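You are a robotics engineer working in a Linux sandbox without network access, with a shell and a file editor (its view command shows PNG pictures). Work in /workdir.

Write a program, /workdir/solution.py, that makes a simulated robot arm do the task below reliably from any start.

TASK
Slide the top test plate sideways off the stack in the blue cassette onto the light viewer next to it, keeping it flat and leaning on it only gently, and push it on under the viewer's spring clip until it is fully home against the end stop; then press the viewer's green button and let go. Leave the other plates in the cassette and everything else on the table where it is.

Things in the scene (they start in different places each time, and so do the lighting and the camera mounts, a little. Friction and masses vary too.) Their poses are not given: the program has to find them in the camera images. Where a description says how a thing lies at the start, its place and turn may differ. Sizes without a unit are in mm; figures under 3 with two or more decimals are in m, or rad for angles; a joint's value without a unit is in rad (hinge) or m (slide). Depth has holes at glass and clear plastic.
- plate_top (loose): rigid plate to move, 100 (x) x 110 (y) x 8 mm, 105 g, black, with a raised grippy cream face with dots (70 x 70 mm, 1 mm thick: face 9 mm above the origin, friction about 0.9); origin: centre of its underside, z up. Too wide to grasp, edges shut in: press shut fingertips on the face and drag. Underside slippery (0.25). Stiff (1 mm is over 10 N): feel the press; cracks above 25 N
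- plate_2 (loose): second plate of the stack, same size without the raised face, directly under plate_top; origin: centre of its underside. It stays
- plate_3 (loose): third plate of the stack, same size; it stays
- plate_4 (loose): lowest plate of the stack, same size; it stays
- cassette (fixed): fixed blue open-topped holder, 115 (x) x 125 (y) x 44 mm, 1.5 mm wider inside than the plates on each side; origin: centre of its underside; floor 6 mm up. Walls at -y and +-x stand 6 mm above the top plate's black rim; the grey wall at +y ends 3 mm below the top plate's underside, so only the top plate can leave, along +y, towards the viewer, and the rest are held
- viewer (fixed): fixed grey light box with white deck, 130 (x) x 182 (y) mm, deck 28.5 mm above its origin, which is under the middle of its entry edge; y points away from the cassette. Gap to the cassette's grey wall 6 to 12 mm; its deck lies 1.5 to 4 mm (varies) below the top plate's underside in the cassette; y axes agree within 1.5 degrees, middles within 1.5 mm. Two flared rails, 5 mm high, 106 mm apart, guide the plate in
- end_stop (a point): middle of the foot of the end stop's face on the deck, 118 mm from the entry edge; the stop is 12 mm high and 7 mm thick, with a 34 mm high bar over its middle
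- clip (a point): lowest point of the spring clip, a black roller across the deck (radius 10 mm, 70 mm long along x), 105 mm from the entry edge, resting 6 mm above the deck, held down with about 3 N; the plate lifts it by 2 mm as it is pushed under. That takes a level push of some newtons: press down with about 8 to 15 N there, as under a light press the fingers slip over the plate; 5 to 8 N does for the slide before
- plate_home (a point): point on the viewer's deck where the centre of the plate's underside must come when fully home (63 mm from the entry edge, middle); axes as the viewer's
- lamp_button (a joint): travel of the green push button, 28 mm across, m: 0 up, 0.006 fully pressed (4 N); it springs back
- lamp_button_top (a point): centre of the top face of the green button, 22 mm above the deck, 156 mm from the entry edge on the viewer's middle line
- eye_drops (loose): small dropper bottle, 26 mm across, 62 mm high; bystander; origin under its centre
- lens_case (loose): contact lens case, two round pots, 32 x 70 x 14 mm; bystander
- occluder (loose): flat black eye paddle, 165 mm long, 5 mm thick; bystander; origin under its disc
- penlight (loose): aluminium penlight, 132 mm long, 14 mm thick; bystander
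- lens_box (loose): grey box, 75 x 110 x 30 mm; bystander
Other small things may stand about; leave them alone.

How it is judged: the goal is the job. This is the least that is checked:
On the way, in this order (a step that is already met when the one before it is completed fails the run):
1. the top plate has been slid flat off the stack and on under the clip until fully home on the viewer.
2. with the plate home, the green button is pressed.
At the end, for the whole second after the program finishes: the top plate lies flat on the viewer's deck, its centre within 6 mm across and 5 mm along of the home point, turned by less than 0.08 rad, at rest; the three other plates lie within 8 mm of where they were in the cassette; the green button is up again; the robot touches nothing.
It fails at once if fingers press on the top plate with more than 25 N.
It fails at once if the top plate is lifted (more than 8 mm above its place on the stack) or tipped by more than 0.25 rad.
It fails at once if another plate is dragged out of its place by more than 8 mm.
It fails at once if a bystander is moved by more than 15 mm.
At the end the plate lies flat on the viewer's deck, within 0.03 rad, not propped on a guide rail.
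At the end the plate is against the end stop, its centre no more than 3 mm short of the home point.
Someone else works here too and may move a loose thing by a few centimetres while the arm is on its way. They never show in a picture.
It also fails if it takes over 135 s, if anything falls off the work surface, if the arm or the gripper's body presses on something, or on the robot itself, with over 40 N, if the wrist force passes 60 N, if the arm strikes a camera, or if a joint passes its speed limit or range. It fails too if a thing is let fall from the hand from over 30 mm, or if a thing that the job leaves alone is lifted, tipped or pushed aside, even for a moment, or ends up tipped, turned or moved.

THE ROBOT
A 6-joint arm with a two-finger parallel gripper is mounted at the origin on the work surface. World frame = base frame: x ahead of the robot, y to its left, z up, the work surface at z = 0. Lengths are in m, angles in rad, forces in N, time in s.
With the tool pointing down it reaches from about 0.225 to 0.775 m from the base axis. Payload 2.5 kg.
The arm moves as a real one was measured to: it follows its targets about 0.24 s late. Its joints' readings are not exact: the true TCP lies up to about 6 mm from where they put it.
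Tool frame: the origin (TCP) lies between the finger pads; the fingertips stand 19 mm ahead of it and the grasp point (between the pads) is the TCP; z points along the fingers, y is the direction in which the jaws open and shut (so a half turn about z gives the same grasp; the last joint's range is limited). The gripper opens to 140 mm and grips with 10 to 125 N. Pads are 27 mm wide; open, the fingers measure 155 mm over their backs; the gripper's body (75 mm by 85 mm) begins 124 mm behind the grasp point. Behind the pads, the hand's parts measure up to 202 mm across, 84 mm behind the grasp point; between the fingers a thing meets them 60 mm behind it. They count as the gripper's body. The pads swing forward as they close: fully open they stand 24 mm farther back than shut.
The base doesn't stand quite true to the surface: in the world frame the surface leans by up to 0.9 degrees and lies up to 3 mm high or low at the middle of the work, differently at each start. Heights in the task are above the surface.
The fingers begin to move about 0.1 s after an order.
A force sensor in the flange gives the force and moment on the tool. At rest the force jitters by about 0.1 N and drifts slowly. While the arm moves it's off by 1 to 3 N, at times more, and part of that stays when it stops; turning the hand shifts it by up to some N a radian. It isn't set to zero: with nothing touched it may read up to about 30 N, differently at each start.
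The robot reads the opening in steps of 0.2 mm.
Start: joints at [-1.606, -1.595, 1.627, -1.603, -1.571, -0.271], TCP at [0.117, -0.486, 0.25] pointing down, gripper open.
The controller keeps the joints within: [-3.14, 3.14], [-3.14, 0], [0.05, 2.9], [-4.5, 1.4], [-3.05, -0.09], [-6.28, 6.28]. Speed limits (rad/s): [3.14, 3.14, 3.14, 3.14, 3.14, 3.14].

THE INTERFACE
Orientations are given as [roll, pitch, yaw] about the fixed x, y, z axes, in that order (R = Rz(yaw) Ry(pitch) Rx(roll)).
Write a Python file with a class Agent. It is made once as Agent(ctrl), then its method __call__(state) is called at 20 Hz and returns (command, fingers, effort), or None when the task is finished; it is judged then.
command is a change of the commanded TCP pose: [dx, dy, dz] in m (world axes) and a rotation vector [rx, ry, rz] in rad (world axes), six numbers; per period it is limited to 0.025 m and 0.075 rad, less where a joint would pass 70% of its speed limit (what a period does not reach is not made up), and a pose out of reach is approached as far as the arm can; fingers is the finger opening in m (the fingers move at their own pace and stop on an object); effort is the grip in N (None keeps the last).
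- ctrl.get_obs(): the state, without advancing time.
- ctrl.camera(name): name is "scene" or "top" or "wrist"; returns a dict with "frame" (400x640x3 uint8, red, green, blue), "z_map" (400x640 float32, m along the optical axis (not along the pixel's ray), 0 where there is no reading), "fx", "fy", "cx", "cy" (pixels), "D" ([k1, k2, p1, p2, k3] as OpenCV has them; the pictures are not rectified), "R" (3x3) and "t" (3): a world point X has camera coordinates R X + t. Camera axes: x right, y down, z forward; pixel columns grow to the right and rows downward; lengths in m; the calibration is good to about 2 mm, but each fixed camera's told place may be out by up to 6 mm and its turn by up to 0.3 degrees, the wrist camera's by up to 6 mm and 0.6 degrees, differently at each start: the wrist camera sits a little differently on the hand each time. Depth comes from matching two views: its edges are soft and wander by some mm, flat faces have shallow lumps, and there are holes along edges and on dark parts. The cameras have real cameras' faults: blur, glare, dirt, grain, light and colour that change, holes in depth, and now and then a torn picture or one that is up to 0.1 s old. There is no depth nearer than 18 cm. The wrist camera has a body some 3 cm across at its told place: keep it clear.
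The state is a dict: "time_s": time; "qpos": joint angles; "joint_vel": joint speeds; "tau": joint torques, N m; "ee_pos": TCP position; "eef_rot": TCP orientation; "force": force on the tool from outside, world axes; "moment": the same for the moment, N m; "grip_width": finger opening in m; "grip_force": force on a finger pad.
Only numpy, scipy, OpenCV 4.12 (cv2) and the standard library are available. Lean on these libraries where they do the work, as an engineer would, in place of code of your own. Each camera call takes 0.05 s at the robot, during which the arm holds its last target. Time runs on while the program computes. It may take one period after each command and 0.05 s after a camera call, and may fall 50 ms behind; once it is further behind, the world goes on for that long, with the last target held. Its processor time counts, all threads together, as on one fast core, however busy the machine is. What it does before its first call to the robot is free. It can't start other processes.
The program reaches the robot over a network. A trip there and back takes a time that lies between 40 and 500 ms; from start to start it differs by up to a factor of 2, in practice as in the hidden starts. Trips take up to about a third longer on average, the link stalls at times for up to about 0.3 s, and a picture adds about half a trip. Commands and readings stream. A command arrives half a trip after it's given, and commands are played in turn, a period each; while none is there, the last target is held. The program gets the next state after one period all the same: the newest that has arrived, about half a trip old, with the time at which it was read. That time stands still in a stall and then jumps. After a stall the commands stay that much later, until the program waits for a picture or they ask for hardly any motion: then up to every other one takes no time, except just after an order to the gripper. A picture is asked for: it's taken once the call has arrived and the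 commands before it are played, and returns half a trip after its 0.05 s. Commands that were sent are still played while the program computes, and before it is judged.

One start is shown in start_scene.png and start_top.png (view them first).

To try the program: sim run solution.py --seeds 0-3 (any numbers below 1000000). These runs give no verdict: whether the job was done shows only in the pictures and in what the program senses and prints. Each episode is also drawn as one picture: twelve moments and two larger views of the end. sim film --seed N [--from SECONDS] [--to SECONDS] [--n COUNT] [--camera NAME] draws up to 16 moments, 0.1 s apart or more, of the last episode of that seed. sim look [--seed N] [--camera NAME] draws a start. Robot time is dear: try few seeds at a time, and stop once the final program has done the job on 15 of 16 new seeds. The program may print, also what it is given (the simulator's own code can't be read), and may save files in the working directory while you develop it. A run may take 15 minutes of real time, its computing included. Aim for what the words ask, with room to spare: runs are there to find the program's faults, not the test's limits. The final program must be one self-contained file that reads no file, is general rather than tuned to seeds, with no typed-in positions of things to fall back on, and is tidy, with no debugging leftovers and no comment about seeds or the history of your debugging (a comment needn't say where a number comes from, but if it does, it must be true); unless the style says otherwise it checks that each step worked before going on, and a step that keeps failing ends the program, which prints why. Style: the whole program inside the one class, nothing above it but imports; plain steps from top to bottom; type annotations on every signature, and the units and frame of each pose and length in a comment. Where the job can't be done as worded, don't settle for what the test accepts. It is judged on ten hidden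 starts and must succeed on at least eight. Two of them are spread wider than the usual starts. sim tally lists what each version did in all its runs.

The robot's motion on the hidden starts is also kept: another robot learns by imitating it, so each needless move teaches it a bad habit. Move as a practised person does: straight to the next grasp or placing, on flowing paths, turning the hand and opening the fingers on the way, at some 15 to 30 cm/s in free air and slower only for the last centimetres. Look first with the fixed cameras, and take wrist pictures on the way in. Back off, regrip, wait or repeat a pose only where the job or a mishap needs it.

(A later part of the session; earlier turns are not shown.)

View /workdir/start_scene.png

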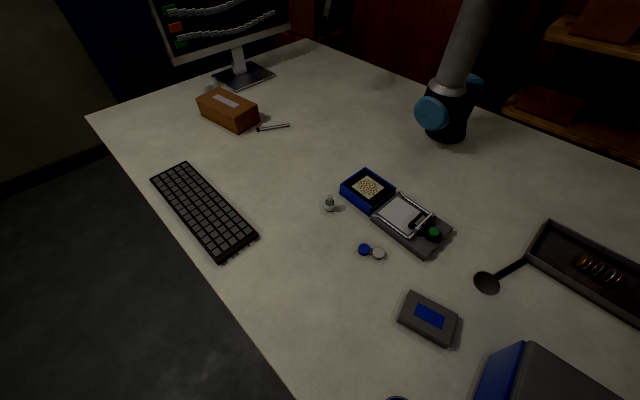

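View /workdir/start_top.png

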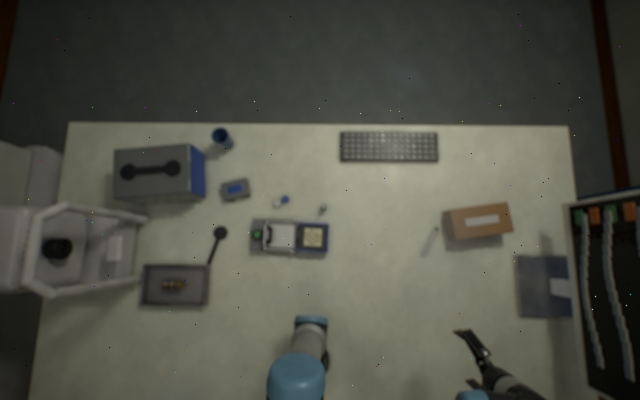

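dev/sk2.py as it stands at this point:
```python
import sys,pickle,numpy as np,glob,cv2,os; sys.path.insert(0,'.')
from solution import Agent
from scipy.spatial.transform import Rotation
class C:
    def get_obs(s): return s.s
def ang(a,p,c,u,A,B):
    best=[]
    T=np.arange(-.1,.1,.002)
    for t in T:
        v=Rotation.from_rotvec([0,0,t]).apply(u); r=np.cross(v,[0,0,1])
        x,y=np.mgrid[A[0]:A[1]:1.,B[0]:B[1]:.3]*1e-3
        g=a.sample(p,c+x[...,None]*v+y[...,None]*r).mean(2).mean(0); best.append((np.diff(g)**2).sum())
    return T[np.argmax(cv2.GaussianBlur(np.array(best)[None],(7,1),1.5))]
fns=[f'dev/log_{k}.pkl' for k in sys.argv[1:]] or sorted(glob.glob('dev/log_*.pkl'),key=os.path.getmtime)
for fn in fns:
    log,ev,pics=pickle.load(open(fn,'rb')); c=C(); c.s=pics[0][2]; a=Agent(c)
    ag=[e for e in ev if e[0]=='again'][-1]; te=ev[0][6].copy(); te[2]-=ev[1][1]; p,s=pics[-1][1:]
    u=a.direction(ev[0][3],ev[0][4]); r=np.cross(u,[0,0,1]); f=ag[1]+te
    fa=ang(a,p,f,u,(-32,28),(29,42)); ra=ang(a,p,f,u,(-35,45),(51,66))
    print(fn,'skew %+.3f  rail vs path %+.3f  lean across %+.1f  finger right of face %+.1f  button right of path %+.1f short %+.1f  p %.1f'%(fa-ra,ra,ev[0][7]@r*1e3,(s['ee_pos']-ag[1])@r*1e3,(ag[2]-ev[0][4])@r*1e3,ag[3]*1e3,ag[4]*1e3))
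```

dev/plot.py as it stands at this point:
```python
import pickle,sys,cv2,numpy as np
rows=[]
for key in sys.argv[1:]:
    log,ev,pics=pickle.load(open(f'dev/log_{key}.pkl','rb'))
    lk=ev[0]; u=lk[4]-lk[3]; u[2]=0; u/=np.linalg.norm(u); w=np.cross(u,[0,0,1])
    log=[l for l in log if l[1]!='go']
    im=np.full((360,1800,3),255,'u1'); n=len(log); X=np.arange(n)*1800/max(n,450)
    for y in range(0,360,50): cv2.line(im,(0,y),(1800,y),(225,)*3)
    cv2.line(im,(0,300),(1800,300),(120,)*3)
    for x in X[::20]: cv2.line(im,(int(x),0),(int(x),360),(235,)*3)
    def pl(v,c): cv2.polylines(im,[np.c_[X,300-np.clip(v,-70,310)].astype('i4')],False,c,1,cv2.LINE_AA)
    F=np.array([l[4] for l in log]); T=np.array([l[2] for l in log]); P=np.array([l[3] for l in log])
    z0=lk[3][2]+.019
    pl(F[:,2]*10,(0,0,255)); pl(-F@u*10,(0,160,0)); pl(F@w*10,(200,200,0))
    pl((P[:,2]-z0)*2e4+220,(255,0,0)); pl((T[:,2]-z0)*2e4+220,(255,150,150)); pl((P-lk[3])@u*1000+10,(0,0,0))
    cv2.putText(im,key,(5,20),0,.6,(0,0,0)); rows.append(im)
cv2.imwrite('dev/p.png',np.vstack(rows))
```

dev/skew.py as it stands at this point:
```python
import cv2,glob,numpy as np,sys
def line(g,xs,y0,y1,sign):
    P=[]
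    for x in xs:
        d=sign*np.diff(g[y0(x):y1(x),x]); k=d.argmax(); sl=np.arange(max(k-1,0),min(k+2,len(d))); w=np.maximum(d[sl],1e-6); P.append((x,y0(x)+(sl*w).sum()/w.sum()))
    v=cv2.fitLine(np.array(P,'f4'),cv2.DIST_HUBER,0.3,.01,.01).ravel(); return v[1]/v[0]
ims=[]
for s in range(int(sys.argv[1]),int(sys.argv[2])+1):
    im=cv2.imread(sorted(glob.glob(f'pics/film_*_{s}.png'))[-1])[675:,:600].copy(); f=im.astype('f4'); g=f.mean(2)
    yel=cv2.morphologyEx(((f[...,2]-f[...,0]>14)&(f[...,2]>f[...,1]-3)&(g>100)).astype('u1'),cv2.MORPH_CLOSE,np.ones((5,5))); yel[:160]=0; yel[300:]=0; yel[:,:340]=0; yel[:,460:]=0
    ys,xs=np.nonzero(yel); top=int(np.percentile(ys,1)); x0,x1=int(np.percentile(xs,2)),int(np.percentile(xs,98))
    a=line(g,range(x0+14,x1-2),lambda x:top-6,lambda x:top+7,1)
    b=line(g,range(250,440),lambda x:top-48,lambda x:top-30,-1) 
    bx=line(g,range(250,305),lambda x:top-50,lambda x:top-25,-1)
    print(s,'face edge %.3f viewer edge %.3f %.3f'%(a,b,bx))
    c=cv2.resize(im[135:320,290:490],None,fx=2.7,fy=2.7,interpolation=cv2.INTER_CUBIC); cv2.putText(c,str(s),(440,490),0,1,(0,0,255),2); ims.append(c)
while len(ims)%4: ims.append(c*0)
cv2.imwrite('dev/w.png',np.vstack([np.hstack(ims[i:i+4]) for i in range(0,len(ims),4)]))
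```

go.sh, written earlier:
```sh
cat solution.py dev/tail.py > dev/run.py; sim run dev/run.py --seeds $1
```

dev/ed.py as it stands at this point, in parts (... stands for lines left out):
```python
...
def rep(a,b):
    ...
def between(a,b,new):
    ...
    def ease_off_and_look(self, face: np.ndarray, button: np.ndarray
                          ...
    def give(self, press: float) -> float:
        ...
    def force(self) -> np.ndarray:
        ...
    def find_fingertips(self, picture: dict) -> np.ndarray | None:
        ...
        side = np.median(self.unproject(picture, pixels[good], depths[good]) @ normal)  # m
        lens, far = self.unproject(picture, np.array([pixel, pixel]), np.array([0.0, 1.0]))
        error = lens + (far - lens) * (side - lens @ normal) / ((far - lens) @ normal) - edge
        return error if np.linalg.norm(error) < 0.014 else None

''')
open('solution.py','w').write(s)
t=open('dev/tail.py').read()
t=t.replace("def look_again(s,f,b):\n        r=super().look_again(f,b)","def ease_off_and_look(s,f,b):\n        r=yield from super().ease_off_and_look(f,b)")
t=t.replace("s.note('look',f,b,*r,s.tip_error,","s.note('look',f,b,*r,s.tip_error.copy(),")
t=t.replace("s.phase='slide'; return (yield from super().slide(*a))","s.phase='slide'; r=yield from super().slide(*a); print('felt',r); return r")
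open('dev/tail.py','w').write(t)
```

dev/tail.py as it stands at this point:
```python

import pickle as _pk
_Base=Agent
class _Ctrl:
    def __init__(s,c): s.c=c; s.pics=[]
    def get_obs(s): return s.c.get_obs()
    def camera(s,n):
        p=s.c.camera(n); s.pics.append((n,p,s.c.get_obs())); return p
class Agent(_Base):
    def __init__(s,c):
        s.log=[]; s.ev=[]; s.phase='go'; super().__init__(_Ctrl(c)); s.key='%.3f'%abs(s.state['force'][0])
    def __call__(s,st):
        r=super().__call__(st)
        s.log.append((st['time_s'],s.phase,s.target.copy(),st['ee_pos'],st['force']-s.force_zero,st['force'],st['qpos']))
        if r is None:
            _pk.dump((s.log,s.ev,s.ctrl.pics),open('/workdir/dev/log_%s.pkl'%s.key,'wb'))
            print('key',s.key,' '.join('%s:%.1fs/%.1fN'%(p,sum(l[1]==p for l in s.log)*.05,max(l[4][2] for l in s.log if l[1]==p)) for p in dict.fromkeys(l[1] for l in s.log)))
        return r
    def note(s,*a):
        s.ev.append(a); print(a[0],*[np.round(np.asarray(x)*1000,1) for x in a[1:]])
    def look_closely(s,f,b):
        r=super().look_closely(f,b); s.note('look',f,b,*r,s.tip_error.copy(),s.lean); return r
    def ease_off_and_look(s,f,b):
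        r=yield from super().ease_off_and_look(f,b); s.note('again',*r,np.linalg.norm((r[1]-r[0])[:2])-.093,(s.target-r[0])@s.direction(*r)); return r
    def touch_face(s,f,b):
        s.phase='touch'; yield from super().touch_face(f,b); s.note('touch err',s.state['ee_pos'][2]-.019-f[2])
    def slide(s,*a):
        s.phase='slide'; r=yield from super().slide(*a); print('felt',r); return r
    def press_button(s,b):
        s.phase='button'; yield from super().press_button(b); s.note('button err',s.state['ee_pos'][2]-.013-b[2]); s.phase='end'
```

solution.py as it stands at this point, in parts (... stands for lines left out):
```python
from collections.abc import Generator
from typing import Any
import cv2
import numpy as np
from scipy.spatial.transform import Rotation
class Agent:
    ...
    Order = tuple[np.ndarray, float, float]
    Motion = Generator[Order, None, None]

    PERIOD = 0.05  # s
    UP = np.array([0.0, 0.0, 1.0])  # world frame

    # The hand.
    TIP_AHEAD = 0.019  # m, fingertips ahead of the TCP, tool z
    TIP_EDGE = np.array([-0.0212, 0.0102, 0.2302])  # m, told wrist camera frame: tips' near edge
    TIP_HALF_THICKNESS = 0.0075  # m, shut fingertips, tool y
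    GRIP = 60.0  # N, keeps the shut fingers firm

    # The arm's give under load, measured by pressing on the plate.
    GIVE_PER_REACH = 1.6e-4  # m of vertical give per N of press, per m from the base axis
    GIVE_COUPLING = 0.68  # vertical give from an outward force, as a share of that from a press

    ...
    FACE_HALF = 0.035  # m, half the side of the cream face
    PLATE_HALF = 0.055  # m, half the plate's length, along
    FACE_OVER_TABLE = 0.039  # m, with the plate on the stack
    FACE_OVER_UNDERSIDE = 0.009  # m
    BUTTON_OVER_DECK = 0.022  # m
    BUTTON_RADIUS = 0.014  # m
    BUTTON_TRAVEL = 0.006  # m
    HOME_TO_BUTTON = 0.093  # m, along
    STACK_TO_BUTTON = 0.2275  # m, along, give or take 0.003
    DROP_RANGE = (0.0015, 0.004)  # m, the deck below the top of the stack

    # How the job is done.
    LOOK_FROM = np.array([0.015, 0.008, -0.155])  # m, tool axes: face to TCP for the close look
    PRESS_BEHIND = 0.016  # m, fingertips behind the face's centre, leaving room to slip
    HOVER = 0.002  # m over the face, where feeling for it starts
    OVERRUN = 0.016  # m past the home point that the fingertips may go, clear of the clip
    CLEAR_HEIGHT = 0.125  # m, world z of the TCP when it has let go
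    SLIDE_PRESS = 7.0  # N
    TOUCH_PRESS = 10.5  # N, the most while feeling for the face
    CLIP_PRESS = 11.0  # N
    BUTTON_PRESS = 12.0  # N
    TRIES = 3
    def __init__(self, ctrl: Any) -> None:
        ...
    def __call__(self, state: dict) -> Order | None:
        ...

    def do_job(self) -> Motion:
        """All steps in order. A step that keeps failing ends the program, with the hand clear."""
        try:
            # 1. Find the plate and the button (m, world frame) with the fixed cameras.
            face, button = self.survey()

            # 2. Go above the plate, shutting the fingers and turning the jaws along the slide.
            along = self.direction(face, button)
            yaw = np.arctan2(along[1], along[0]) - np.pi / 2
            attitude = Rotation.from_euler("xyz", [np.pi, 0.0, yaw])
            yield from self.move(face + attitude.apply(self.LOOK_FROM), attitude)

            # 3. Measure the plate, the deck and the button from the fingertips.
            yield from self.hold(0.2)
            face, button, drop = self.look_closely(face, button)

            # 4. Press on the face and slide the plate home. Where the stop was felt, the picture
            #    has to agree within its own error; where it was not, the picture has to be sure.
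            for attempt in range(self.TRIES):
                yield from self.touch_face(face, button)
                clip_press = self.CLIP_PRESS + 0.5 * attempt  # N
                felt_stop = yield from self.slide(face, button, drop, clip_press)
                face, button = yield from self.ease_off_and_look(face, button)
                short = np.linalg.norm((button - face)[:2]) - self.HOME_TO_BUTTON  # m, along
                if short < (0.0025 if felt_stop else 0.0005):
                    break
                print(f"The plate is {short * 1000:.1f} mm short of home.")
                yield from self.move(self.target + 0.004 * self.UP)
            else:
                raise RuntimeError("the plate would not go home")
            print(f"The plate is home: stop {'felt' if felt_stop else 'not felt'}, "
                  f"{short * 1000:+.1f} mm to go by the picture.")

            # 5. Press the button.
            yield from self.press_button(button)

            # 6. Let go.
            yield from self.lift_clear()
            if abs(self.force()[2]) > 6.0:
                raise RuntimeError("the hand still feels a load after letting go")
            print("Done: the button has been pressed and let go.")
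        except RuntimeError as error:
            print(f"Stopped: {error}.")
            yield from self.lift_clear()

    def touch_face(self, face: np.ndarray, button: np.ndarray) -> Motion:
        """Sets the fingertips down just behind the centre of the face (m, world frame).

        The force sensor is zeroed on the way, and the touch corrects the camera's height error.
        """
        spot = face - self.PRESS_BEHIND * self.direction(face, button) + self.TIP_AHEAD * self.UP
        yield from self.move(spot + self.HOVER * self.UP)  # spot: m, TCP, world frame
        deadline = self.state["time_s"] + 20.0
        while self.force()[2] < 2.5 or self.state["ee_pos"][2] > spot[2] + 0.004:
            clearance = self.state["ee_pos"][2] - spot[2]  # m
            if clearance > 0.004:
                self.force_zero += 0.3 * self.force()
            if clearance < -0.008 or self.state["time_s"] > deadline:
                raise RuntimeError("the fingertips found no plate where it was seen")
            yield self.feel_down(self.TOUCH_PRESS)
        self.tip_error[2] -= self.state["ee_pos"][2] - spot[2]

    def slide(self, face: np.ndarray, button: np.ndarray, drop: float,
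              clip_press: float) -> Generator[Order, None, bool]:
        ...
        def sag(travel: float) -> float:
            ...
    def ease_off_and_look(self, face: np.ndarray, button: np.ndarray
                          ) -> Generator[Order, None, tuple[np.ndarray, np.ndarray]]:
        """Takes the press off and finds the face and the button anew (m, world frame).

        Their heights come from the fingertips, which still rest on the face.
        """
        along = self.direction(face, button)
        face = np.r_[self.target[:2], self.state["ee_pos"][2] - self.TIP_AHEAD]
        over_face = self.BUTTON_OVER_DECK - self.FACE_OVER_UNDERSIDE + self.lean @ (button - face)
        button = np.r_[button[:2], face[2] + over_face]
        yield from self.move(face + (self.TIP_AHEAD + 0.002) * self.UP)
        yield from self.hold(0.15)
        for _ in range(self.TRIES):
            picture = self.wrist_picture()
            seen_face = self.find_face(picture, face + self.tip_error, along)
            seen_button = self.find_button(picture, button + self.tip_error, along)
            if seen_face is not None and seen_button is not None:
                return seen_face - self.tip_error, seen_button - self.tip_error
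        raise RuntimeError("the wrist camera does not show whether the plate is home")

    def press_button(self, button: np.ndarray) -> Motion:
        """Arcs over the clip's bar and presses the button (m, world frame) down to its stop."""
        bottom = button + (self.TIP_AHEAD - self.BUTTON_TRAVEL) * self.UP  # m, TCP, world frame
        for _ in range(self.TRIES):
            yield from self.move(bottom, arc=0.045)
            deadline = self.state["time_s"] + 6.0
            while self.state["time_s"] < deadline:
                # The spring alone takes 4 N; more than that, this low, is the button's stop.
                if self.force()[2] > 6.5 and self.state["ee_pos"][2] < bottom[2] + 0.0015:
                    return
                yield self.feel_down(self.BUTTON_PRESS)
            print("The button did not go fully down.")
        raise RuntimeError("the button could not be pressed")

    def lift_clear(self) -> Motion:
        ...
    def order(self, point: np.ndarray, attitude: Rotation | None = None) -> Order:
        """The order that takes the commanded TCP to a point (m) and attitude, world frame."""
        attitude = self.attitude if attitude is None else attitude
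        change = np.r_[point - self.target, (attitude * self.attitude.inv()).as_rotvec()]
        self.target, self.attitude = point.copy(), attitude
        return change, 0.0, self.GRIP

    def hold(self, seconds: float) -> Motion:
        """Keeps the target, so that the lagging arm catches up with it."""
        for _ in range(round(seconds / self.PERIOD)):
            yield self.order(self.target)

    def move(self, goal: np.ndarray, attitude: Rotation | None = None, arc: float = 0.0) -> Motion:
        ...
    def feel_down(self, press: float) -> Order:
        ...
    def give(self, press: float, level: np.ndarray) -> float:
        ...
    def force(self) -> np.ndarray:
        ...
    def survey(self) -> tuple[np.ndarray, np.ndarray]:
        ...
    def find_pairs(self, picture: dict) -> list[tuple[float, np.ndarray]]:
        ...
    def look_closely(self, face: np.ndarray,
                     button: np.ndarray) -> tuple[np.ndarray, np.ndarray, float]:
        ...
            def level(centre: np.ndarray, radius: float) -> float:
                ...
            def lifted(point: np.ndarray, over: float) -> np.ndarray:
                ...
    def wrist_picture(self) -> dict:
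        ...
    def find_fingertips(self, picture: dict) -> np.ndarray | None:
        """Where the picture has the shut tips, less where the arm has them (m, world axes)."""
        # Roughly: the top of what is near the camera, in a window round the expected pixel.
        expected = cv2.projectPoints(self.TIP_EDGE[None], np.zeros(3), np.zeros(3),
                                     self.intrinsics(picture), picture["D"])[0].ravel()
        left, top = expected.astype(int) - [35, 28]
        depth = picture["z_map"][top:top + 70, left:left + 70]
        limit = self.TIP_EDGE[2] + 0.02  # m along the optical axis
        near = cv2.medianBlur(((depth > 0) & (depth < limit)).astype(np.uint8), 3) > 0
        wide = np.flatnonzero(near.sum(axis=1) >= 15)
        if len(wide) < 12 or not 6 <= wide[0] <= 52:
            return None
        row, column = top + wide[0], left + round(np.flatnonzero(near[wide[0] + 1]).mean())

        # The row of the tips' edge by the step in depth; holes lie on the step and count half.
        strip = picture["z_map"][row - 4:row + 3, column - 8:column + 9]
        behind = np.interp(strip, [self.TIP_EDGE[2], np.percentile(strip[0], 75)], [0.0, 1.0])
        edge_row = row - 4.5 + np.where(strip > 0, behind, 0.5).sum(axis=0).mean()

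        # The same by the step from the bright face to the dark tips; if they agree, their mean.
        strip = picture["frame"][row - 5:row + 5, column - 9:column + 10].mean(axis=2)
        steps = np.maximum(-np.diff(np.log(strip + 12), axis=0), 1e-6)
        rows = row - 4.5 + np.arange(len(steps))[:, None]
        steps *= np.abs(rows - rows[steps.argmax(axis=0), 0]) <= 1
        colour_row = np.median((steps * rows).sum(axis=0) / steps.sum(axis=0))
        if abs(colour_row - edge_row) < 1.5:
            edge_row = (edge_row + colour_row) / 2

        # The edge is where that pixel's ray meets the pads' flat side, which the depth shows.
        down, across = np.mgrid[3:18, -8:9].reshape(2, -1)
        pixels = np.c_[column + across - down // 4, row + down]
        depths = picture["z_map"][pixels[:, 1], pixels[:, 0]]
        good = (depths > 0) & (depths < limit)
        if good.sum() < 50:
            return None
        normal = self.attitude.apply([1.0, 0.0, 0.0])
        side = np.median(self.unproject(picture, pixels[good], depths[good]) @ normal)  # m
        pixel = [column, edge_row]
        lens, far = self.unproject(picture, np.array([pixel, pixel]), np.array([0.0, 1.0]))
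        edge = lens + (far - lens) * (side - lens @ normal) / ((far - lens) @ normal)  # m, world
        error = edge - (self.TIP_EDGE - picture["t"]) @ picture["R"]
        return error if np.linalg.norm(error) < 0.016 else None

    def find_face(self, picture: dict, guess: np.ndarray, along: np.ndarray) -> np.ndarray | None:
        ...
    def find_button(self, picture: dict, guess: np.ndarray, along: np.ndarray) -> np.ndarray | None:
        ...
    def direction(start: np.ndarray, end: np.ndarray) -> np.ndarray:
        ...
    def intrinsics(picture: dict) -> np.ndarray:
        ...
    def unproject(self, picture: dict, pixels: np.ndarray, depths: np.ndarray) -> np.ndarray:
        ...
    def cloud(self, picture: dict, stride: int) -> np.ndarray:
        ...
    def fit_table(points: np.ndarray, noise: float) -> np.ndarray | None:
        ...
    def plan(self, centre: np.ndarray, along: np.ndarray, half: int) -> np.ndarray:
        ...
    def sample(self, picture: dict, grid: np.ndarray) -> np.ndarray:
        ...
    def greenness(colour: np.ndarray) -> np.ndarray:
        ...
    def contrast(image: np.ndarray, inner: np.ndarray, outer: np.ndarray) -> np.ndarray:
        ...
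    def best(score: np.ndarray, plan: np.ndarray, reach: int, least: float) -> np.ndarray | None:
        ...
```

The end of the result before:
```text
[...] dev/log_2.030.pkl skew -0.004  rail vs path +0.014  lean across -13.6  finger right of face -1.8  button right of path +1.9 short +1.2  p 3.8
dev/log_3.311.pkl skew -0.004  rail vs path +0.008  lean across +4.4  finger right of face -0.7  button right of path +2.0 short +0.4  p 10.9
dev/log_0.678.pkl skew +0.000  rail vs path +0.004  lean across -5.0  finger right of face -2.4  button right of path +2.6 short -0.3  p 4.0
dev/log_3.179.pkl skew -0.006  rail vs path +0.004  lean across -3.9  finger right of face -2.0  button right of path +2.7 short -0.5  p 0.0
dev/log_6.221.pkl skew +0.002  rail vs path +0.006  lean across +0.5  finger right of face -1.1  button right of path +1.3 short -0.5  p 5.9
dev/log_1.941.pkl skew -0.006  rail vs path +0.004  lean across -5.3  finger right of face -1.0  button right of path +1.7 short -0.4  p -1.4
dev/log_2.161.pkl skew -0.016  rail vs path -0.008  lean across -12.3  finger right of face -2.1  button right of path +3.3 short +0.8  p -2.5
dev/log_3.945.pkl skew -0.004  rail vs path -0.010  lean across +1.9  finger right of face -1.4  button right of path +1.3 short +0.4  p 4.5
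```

```bash
cd /workdir; python3 - <<'E'
s=open('solution.py').read()
a='''            # 2. Go above the plate, shutting the fingers and turning the jaws along the slide.
'''
s=s.replace(a,a+'''            #    The hand stands square to the table: a press on one corner would skew the plate.
''')
a='''            attitude = Rotation.from_euler("xyz", [np.pi, 0.0, yaw])
'''
assert a in s
s=s.replace(a,'''            tilt = Rotation.from_rotvec(np.cross(self.lean, self.UP))
            attitude = tilt * Rotation.from_euler("xyz", [np.pi, 0.0, yaw])  # world frame
''')
open('solution.py','w').write(s)
import numpy as np
from scipy.spatial.transform import Rotation
print(Rotation.from_rotvec(np.cross([.01,.02,0],[0,0,1])).apply([0,0,1]))
E
(sh dev/go.sh 109-110; sh dev/go.sh 106; sh dev/go.sh 112) | tee dev/out.txt | grep -E "seed|key|touch err|home|wrist_N" | grep -v drawn; python3 dev/sk2.py $(grep -o 'key [0-9.]*' dev/out.txt | cut -c5-)
```

```text
[-0.00999917 -0.01999833  0.99975001]
seed 109: ran (28.97 s, 0.38 s of it while the program computed)
  peaks (forces smoothed over 0.04 s; joint_speed as a share of its limit): {'wrist_N': 13.61, 'joint_speed': 0.23}
    touch err 0.6
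    The plate is home: stop felt, +1.2 mm to go by the picture.
    key 2.322 go:3.6s/1.5N touch:3.6s/1.4N slide:9.7s/10.9N button:3.1s/10.5N end:1.0s/12.5N
seed 110: ran (27.67 s, 0.14 s of it while the program computed)
  peaks (forces smoothed over 0.04 s; joint_speed as a share of its limit): {'wrist_N': 14.97, 'joint_speed': 0.21}
    touch err -0.5
    The plate is home: stop felt, +0.7 mm to go by the picture.
    key 3.716 go:3.7s/1.6N touch:4.2s/1.4N slide:11.0s/11.6N button:3.1s/9.5N end:1.0s/12.1N
seed 106: ran (24.93 s, 0.18 s of it while the program computed)
  peaks (forces smoothed over 0.04 s; joint_speed as a share of its limit): {'wrist_N': 14.56, 'joint_speed': 0.2}
    touch err -0.2
    The plate is home: stop felt, +0.2 mm to go by the picture.
    key 0.540 go:2.4s/1.4N touch:4.2s/1.7N slide:9.8s/12.8N button:3.1s/9.7N end:1.0s/11.0N
seed 112: ran (24.27 s, 0.21 s of it while the program computed)
  peaks (forces smoothed over 0.04 s; joint_speed as a share of its limit): {'wrist_N': 14.35, 'joint_speed': 0.22}
    touch err -0.6
    The plate is home: stop felt, +1.2 mm to go by the picture.
    key 5.899 go:3.1s/1.6N touch:4.2s/1.9N slide:8.9s/12.2N button:2.9s/11.0N end:1.1s/12.0N
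dev/log_2.322.pkl skew +0.042  rail vs path +0.004  lean across +3.3  finger right of face +0.1  button right of path +0.2 short +1.2  p -2.4
dev/log_3.716.pkl skew +0.002  rail vs path +0.000  lean across +13.0  finger right of face -0.5  button right of path +1.1 short +0.7  p 8.1
dev/log_0.540.pkl skew +0.004  rail vs path +0.006  lean across +7.3  finger right of face -1.0  button right of path +1.7 short +0.2  p -0.5
dev/log_5.899.pkl skew +0.032  rail vs path -0.008  lean across +9.4  finger right of face -0.6  button right of path +2.2 short +1.2  p -4.2
```

```bash
cd /workdir; cat > dev/ed8.py <<'E'
s=open('solution.py').read()
def rep(a,b):
    global s
    assert s.count(a)==1,(s.count(a),a); s=s.replace(a,b)
rep('''            #    The hand stands square to the table: a press on one corner would skew the plate.
''','''            #    The hand leans a little, so that a known edge of the tips does the pressing: flat
            #    tips would touch on either corner by chance, off centre, and skew the plate.
''')
rep('''            tilt = Rotation.from_rotvec(np.cross(self.lean, self.UP))
            attitude = tilt * Rotation.from_euler("xyz", [np.pi, 0.0, yaw])  # world frame
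''','''            attitude = Rotation.from_euler("xyz", [np.pi, self.HAND_LEAN, yaw])  # world frame
''')
rep('''    TIP_AHEAD = 0.019  # m, fingertips ahead of the TCP, tool z
    TIP_EDGE = np.array([-0.0212, 0.0102, 0.2302])  # m, told wrist camera frame: tips' near edge
''','''    EDGE_IN_TOOL = np.array([0.0135, 0.0, 0.019])  # m, tool frame: tips' edge on the camera's side
    EDGE_IN_CAMERA = np.array([-0.0212, 0.0102, 0.2302])  # m, wrist camera frame: that edge as seen
''')
s=s.replace('self.TIP_EDGE','self.EDGE_IN_CAMERA')
rep('''    PRESS_BEHIND =''','''    HAND_LEAN = 0.04  # rad of pitch, putting that edge lowest whichever way the table leans
    PRESS_BEHIND =''')
rep("putting that edge lowest","putting the tips' edge lowest")
rep("Sets the fingertips down just behind the centre of the face (m, world frame).","Sets the tips' edge down just behind the centre of the face (m, world frame).")
rep('''self.direction(face, button) + self.TIP_AHEAD * self.UP''','''self.direction(face, button) - self.edge_offset()''')
rep('''        face = np.r_[self.target[:2], self.state["ee_pos"][2] - self.TIP_AHEAD]
''','''        resting = np.r_[self.target[:2], self.state["ee_pos"][2]]  # m, TCP, world frame
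        face = resting + self.edge_offset()
''')
rep('face + (self.TIP_AHEAD + 0.002) * self.UP','resting + 0.002 * self.UP')
rep('''        bottom = button + (self.TIP_AHEAD - self.BUTTON_TRAVEL) * self.UP  # m, TCP, world frame
''','''        # m, world frame: the TCP with the tips centred on the fully pressed button.
        bottom = button - (self.edge_offset()[2] + self.BUTTON_TRAVEL) * self.UP
''')
rep('''    def hold(self''','''    def edge_offset(self) -> np.ndarray:
        """From the TCP to the edge of the tips that presses (m, world axes)."""
        return self.attitude.apply(self.EDGE_IN_TOOL)

    def hold(self''')
open('solution.py','w').write(s)
t=open('dev/tail.py').read()
t=t.replace("s.state['ee_pos'][2]-.019-f[2]","s.state['ee_pos'][2]+s.edge_offset()[2]-f[2]").replace("s.state['ee_pos'][2]-.013-b[2]","s.state['ee_pos'][2]+s.edge_offset()[2]+.006-b[2]")
open('dev/tail.py','w').write(t)
from scipy.spatial.transform import Rotation
print(Rotation.from_euler('xyz',[3.14159,.04,0]).apply([[.0135,0,.019],[-.0135,0,.019]]))
E
python3 dev/ed8.py; awk 'length>100{print FILENAME": "FNR}' solution.py; grep -n TIP_AHEAD solution.py
(sh dev/go.sh 109-110; sh dev/go.sh 112; sh dev/go.sh 11) | tee dev/out.txt | grep -E "seed|key|err|home|wrist_N|Stop|Error" | grep -v drawn; K=$(grep -o 'key [0-9.]*' dev/out.txt | cut -c5-); python3 dev/sk2.py $K; python3 dev/plot.py $K
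```

View /workdir/dev/p.png

```text
[[ 1.27294041e-02 -5.04182061e-08 -1.95246580e-02]
 [-1.42489988e-02 -5.04182061e-08 -1.84449460e-02]]
seed 109: ran (28.92 s, 0.38 s of it while the program computed)
  peaks (forces smoothed over 0.04 s; joint_speed as a share of its limit): {'wrist_N': 14.7, 'joint_speed': 0.23}
    touch err 0.6
    The plate is home: stop felt, -0.0 mm to go by the picture.
    button err 0.6
    key 2.322 go:3.6s/1.2N touch:3.6s/2.0N slide:9.9s/11.0N button:2.8s/10.4N end:1.0s/11.0N
seed 110: ran (25.86 s, 0.21 s of it while the program computed)
  peaks (forces smoothed over 0.04 s; joint_speed as a share of its limit): {'wrist_N': 13.36, 'joint_speed': 0.21}
    touch err -0.4
    The plate is home: stop felt, +0.1 mm to go by the picture.
    button err 0.6
    key 3.716 go:3.7s/1.7N touch:4.2s/2.2N slide:9.6s/11.0N button:2.6s/10.5N end:1.0s/10.0N
seed 112: ran (24.12 s, 0.12 s of it while the program computed)
  peaks (forces smoothed over 0.04 s; joint_speed as a share of its limit): {'wrist_N': 15.58, 'joint_speed': 0.22}
    touch err -1.0
    The plate is home: stop felt, +0.6 mm to go by the picture.
    button err 0.6
    key 5.899 go:3.1s/1.6N touch:4.6s/2.4N slide:8.9s/12.7N button:2.5s/10.0N end:1.0s/9.9N
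seed 11: ran (28.5 s, 0.18 s of it while the program computed)
  peaks (forces smoothed over 0.04 s; joint_speed as a share of its limit): {'wrist_N': 18.43, 'joint_speed': 0.25}
    touch err -0.7
    The plate is home: stop felt, +0.2 mm to go by the picture.
    button err 0.7
    key 3.945 go:3.0s/2.8N touch:6.0s/2.1N slide:11.0s/13.8N button:2.5s/12.8N end:1.1s/12.2N
dev/log_2.322.pkl skew -0.002  rail vs path +0.002  lean across +3.3  finger right of face -14.2  button right of path -0.1 short -0.0  p -1.9
dev/log_3.716.pkl skew -0.002  rail vs path +0.002  lean across +13.0  finger right of face -14.3  button right of path +0.9 short +0.1  p -1.4
dev/log_5.899.pkl skew +0.000  rail vs path -0.002  lean across +9.4  finger right of face -13.9  button right of path +1.3 short +0.6  p -3.8
dev/log_3.945.pkl skew -0.008  rail vs path -0.008  lean across +1.9  finger right of face -14.8  button right of path +1.1 short +0.2  p -1.4
```

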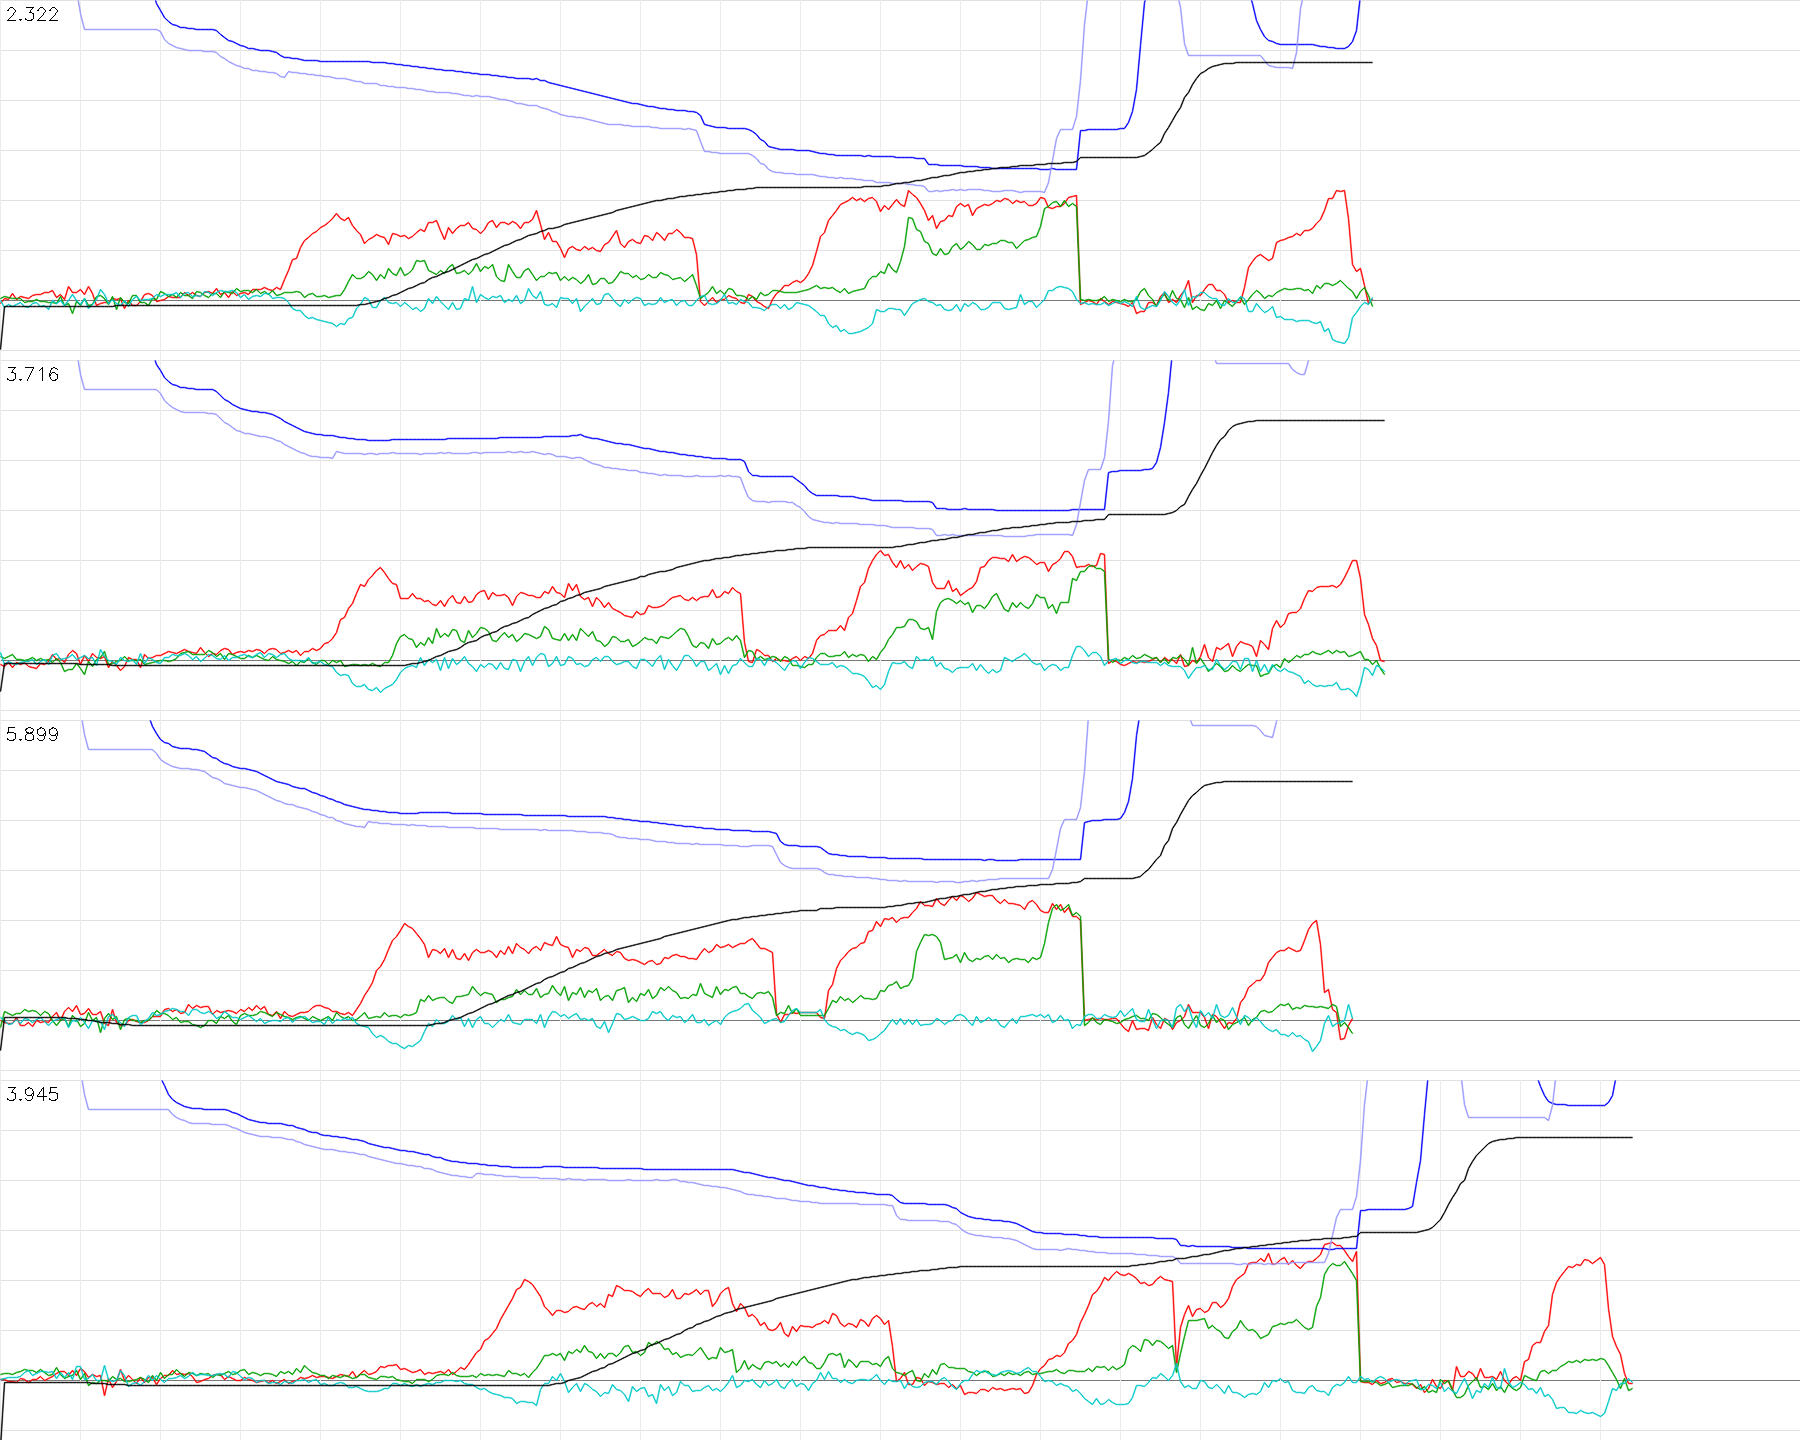

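```bash
cd /workdir; python3 - <<'E'
import sys,pickle,numpy as np
from solution import Agent
class C:
    def get_obs(s): return s.s
for k in ('2.322','5.899'):
    log,ev,pics=pickle.load(open(f'dev/log_{k}.pkl','rb')); c=C(); c.s=pics[0][2]; a=Agent(c)
    ag=[e for e in ev if e[0]=='again'][-1]; te=ev[0][6].copy(); te[2]-=ev[1][1]; P=a.cloud(pics[-1][1],1)-ag[2]-te
    r=np.hypot(P[:,0],P[:,1]); m=P[:,0]>0
    print([(int(x*1e3),round(float(np.median(P[m&(abs(r-x)<.001),2]))*1e3,1)) for x in (.004,.01,.016,.018,.02,.026)], 'lowest TCP vs bottom %.2f'%(1e3*(min(l[3][2] for l in log[-30:])-.0195+.006-ag[2][2])))
E
sim run solution.py --seeds 200-207 | grep -v drawn
```

```text
[(4, 0.1), (10, -0.1), (16, -9.8), (18, -10.0), (20, -11.5), (26, -21.8)] lowest TCP vs bottom 0.39
[(4, 0.2), (10, 0.2), (16, -9.5), (18, -9.7), (20, -10.6), (26, -21.3)] lowest TCP vs bottom 0.45
seed 200: ran (25.12 s, 0.13 s of it while the program computed)
  peaks (forces smoothed over 0.04 s; joint_speed as a share of its limit): {'wrist_N': 15.28, 'joint_speed': 0.23}
  printed:
    The plate is home: stop felt, +1.9 mm to go by the picture.
    Done: the button has been pressed and let go.
seed 201: ran (24.47 s, 0.22 s of it while the program computed)
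  peaks (forces smoothed over 0.04 s; joint_speed as a share of its limit): {'wrist_N': 13.55, 'joint_speed': 0.21}
  printed:
    The plate is home: stop felt, +0.3 mm to go by the picture.
    Done: the button has been pressed and let go.
seed 202: ran (24.77 s, 0.19 s of it while the program computed)
  peaks (forces smoothed over 0.04 s; joint_speed as a share of its limit): {'wrist_N': 13.72, 'joint_speed': 0.21}
  printed:
    The plate is home: stop felt, -0.1 mm to go by the picture.
    Done: the button has been pressed and let go.
seed 203: ran (30.03 s, 0.33 s of it while the program computed)
  peaks (forces smoothed over 0.04 s; joint_speed as a share of its limit): {'wrist_N': 13.65, 'joint_speed': 0.23}
  printed:
    The plate is home: stop felt, +0.1 mm to go by the picture.
    Done: the button has been pressed and let go.
seed 204: ran (26.27 s, 0.14 s of it while the program computed)
  peaks (forces smoothed over 0.04 s; joint_speed as a share of its limit): {'wrist_N': 14.04, 'joint_speed': 0.21}
  printed:
    The plate is home: stop felt, +0.4 mm to go by the picture.
    Done: the button has been pressed and let go.
seed 205: ran (23.97 s, 0.09 s of it while the program computed)
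  peaks (forces smoothed over 0.04 s; joint_speed as a share of its limit): {'wrist_N': 12.73, 'joint_speed': 0.23}
  printed:
    The plate is home: stop felt, -0.4 mm to go by the picture.
    Done: the button has been pressed and let go.
seed 206: ran (23.52 s, 0.09 s of it while the program computed)
  peaks (forces smoothed over 0.04 s; joint_speed as a share of its limit): {'wrist_N': 14.29, 'joint_speed': 0.22}
  printed:
    The plate is home: stop felt, +0.2 mm to go by the picture.
    Done: the button has been pressed and let go.
seed 207: ran (26.35 s, 0.1 s of it while the program computed)
  peaks (forces smoothed over 0.04 s; joint_speed as a share of its limit): {'wrist_N': 13.99, 'joint_speed': 0.2}
  printed:
    The plate is home: stop felt, +0.6 mm to go by the picture.
    Done: the button has been pressed and let go.
8 run
```

```bash
cd /workdir; sim run solution.py --seeds 208-215 | grep -v drawn; sim tally | tail -3; python3 dev/skew.py 200 215 >/dev/null
```

View /workdir/dev/w.png

```text
seed 208: ran (24.92 s, 0.2 s of it while the program computed)
  peaks (forces smoothed over 0.04 s; joint_speed as a share of its limit): {'wrist_N': 13.46, 'joint_speed': 0.23}
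  printed:
    The plate is home: stop felt, +0.0 mm to go by the picture.
    Done: the button has been pressed and let go.
seed 209: ran (28.06 s, 0.28 s of it while the program computed)
  peaks (forces smoothed over 0.04 s; joint_speed as a share of its limit): {'wrist_N': 18.34, 'joint_speed': 0.22}
  printed:
    The plate is home: stop felt, +0.8 mm to go by the picture.
    Done: the button has been pressed and let go.
seed 210: ran (24.53 s, 0.06 s of it while the program computed)
  peaks (forces smoothed over 0.04 s; joint_speed as a share of its limit): {'wrist_N': 13.04, 'joint_speed': 0.22}
  printed:
    The plate is home: stop felt, +0.6 mm to go by the picture.
    Done: the button has been pressed and let go.
seed 211: ran (26.78 s, 0.26 s of it while the program computed)
  peaks (forces smoothed over 0.04 s; joint_speed as a share of its limit): {'wrist_N': 13.68, 'joint_speed': 0.23}
  printed:
    The plate is home: stop felt, +0.5 mm to go by the picture.
    Done: the button has been pressed and let go.
seed 212: ran (26.2 s, 0.12 s of it while the program computed)
  peaks (forces smoothed over 0.04 s; joint_speed as a share of its limit): {'wrist_N': 13.33, 'joint_speed': 0.21}
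  printed:
    The plate is home: stop felt, +0.4 mm to go by the picture.
    Done: the button has been pressed and let go.
seed 213: ran (24.05 s)
  peaks (forces smoothed over 0.04 s; joint_speed as a share of its limit): {'wrist_N': 14.7, 'joint_speed': 0.21}
  printed:
    The plate is home: stop felt, +1.5 mm to go by the picture.
    Done: the button has been pressed and let go.
seed 214: ran (23.06 s, 0.07 s of it while the program computed)
  peaks (forces smoothed over 0.04 s; joint_speed as a share of its limit): {'wrist_N': 12.64, 'joint_speed': 0.24}
  printed:
    The plate is home: stop felt, +0.3 mm to go by the picture.
    Done: the button has been pressed and let go.
seed 215: ran (26.37 s, 0.23 s of it while the program computed)
  peaks (forces smoothed over 0.04 s; joint_speed as a share of its limit): {'wrist_N': 14.36, 'joint_speed': 0.21}
  printed:
    The plate is home: stop felt, +0.6 mm to go by the picture.
    Done: the button has been pressed and let go.
8 run
version 9, dev/run.py: 4 runs, on seeds 106,109-110,112; peak wrist force 15 N, highest fall 0 mm, largest shift of a thing to be left alone 0 mm
version 10, dev/run.py: 4 runs, on seeds 11,109-110,112; peak wrist force 18 N, highest fall 0 mm, largest shift of a thing to be left alone 0 mm
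version 11, solution.py as it stands: 16 runs, on seeds 200-215; peak wrist force 18 N, highest fall 0 mm, largest shift of a thing to be left alone 0 mm
```

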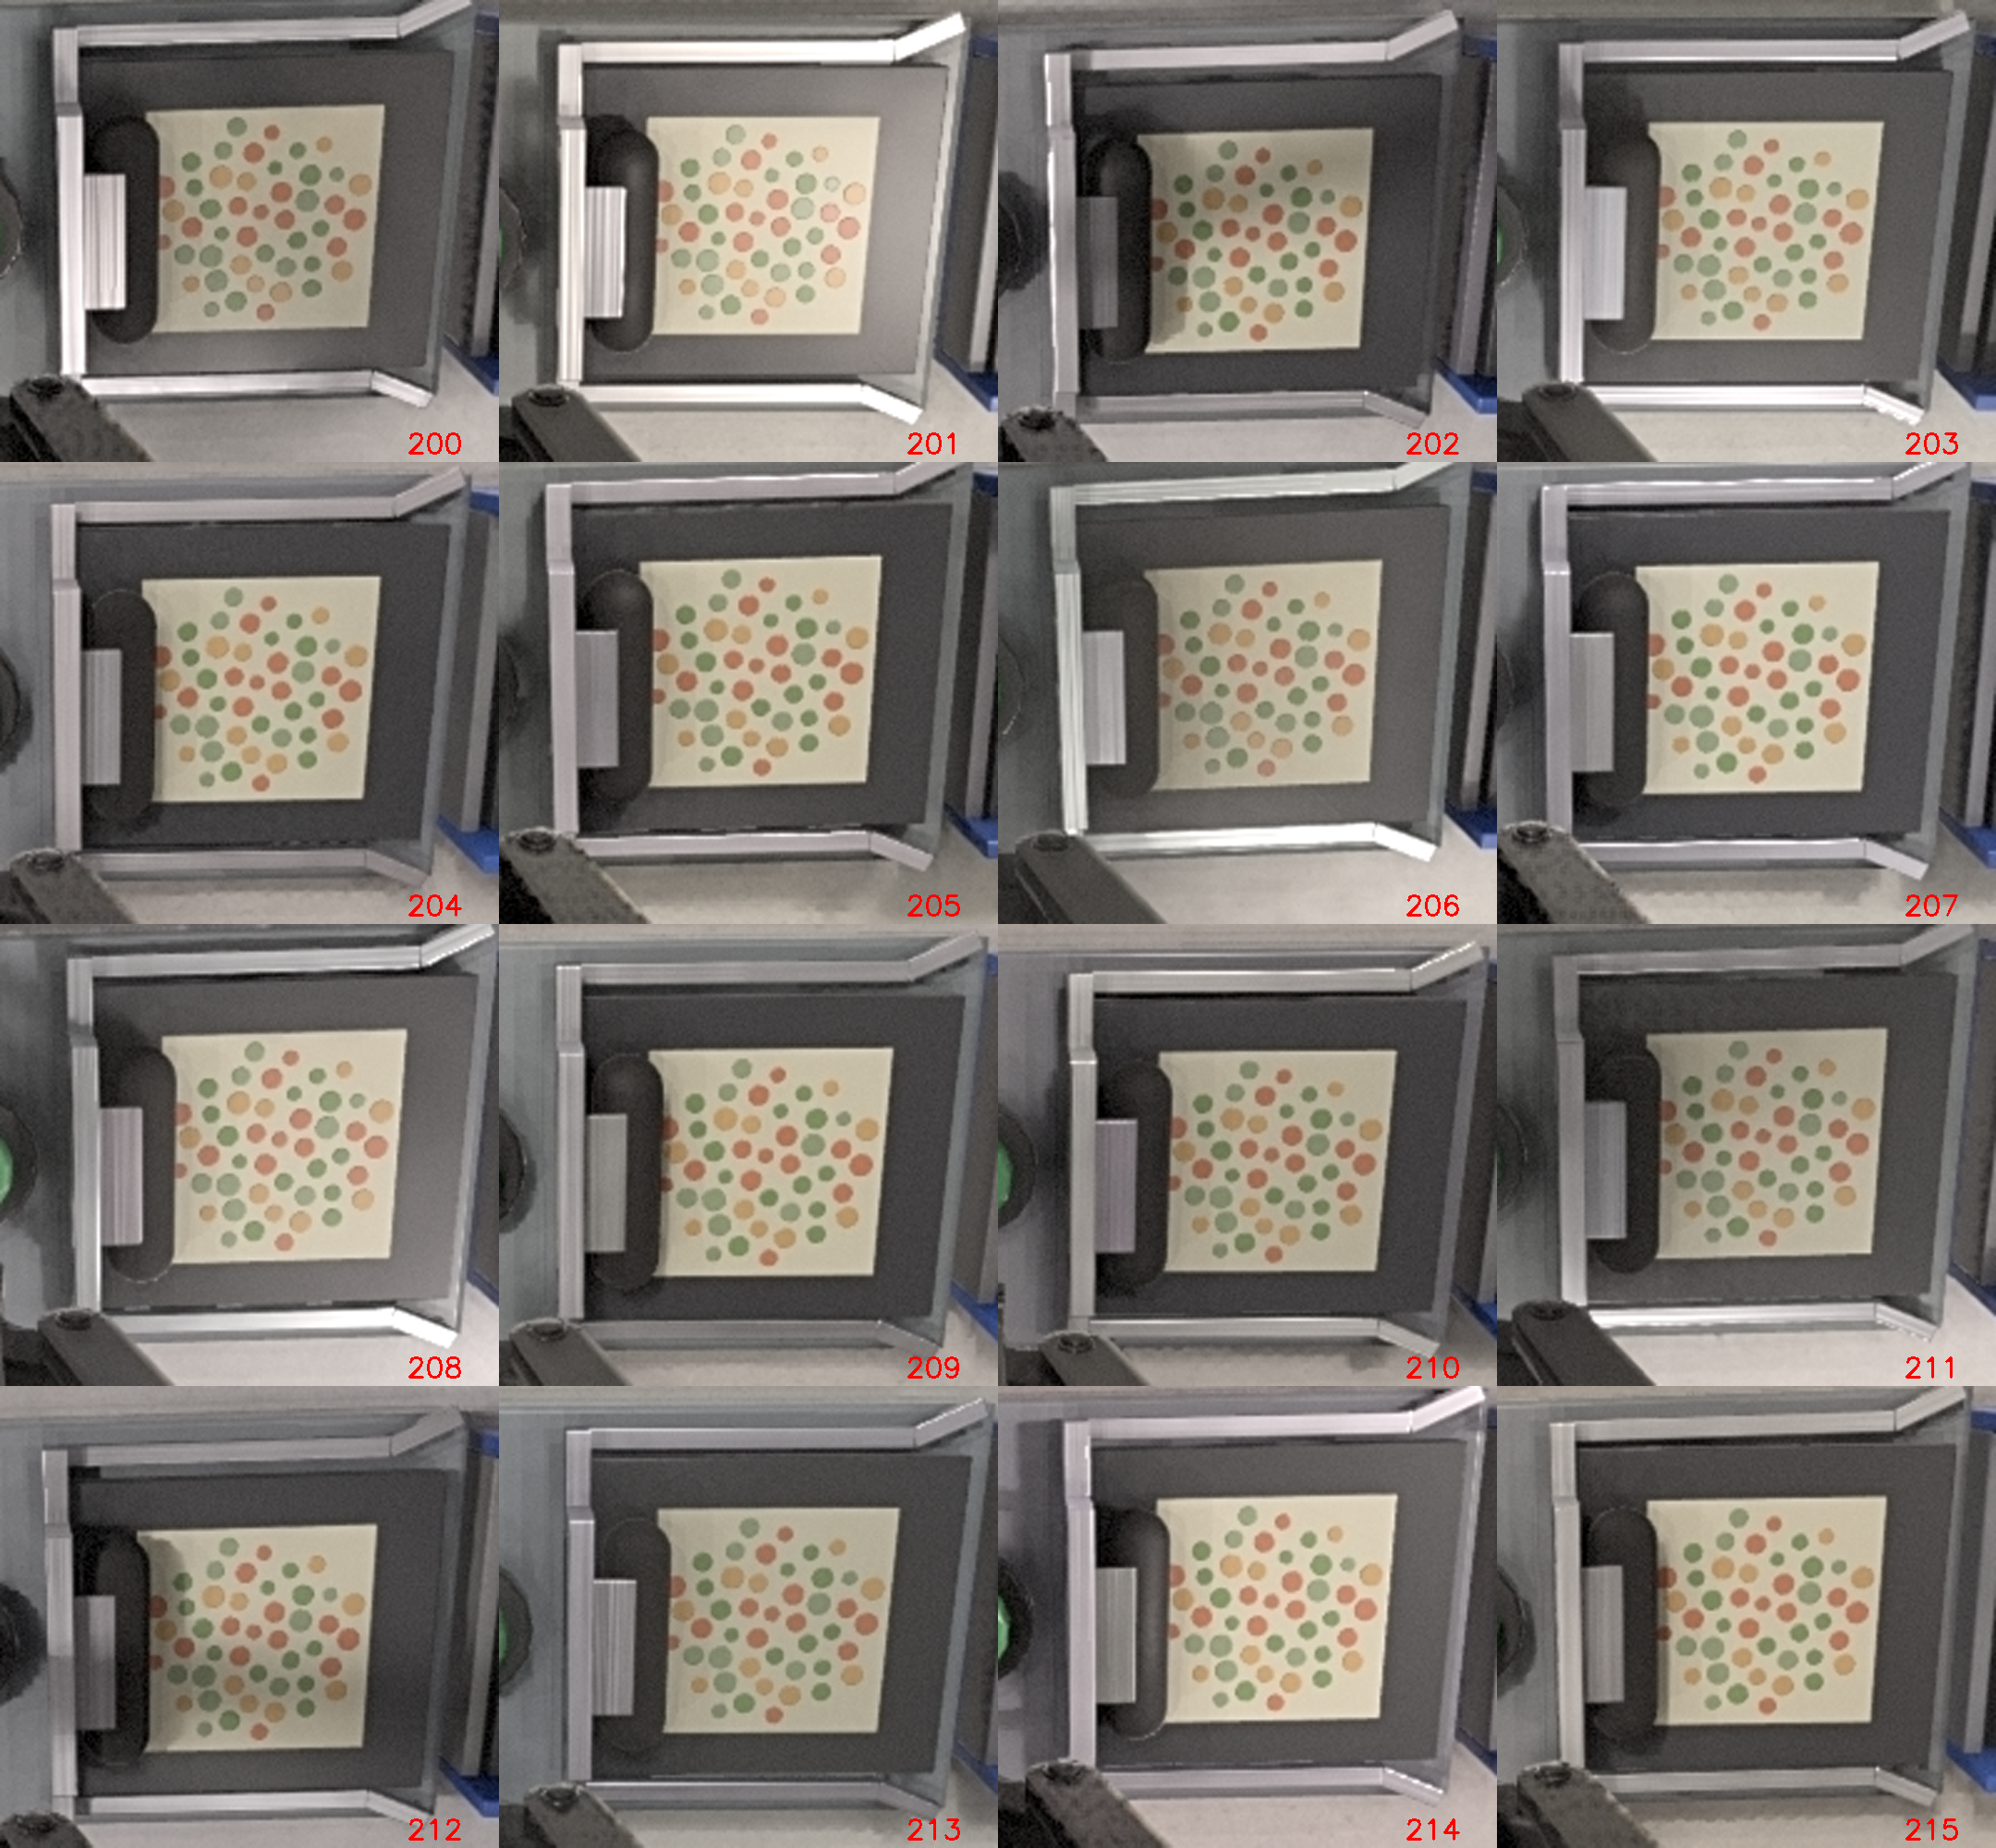

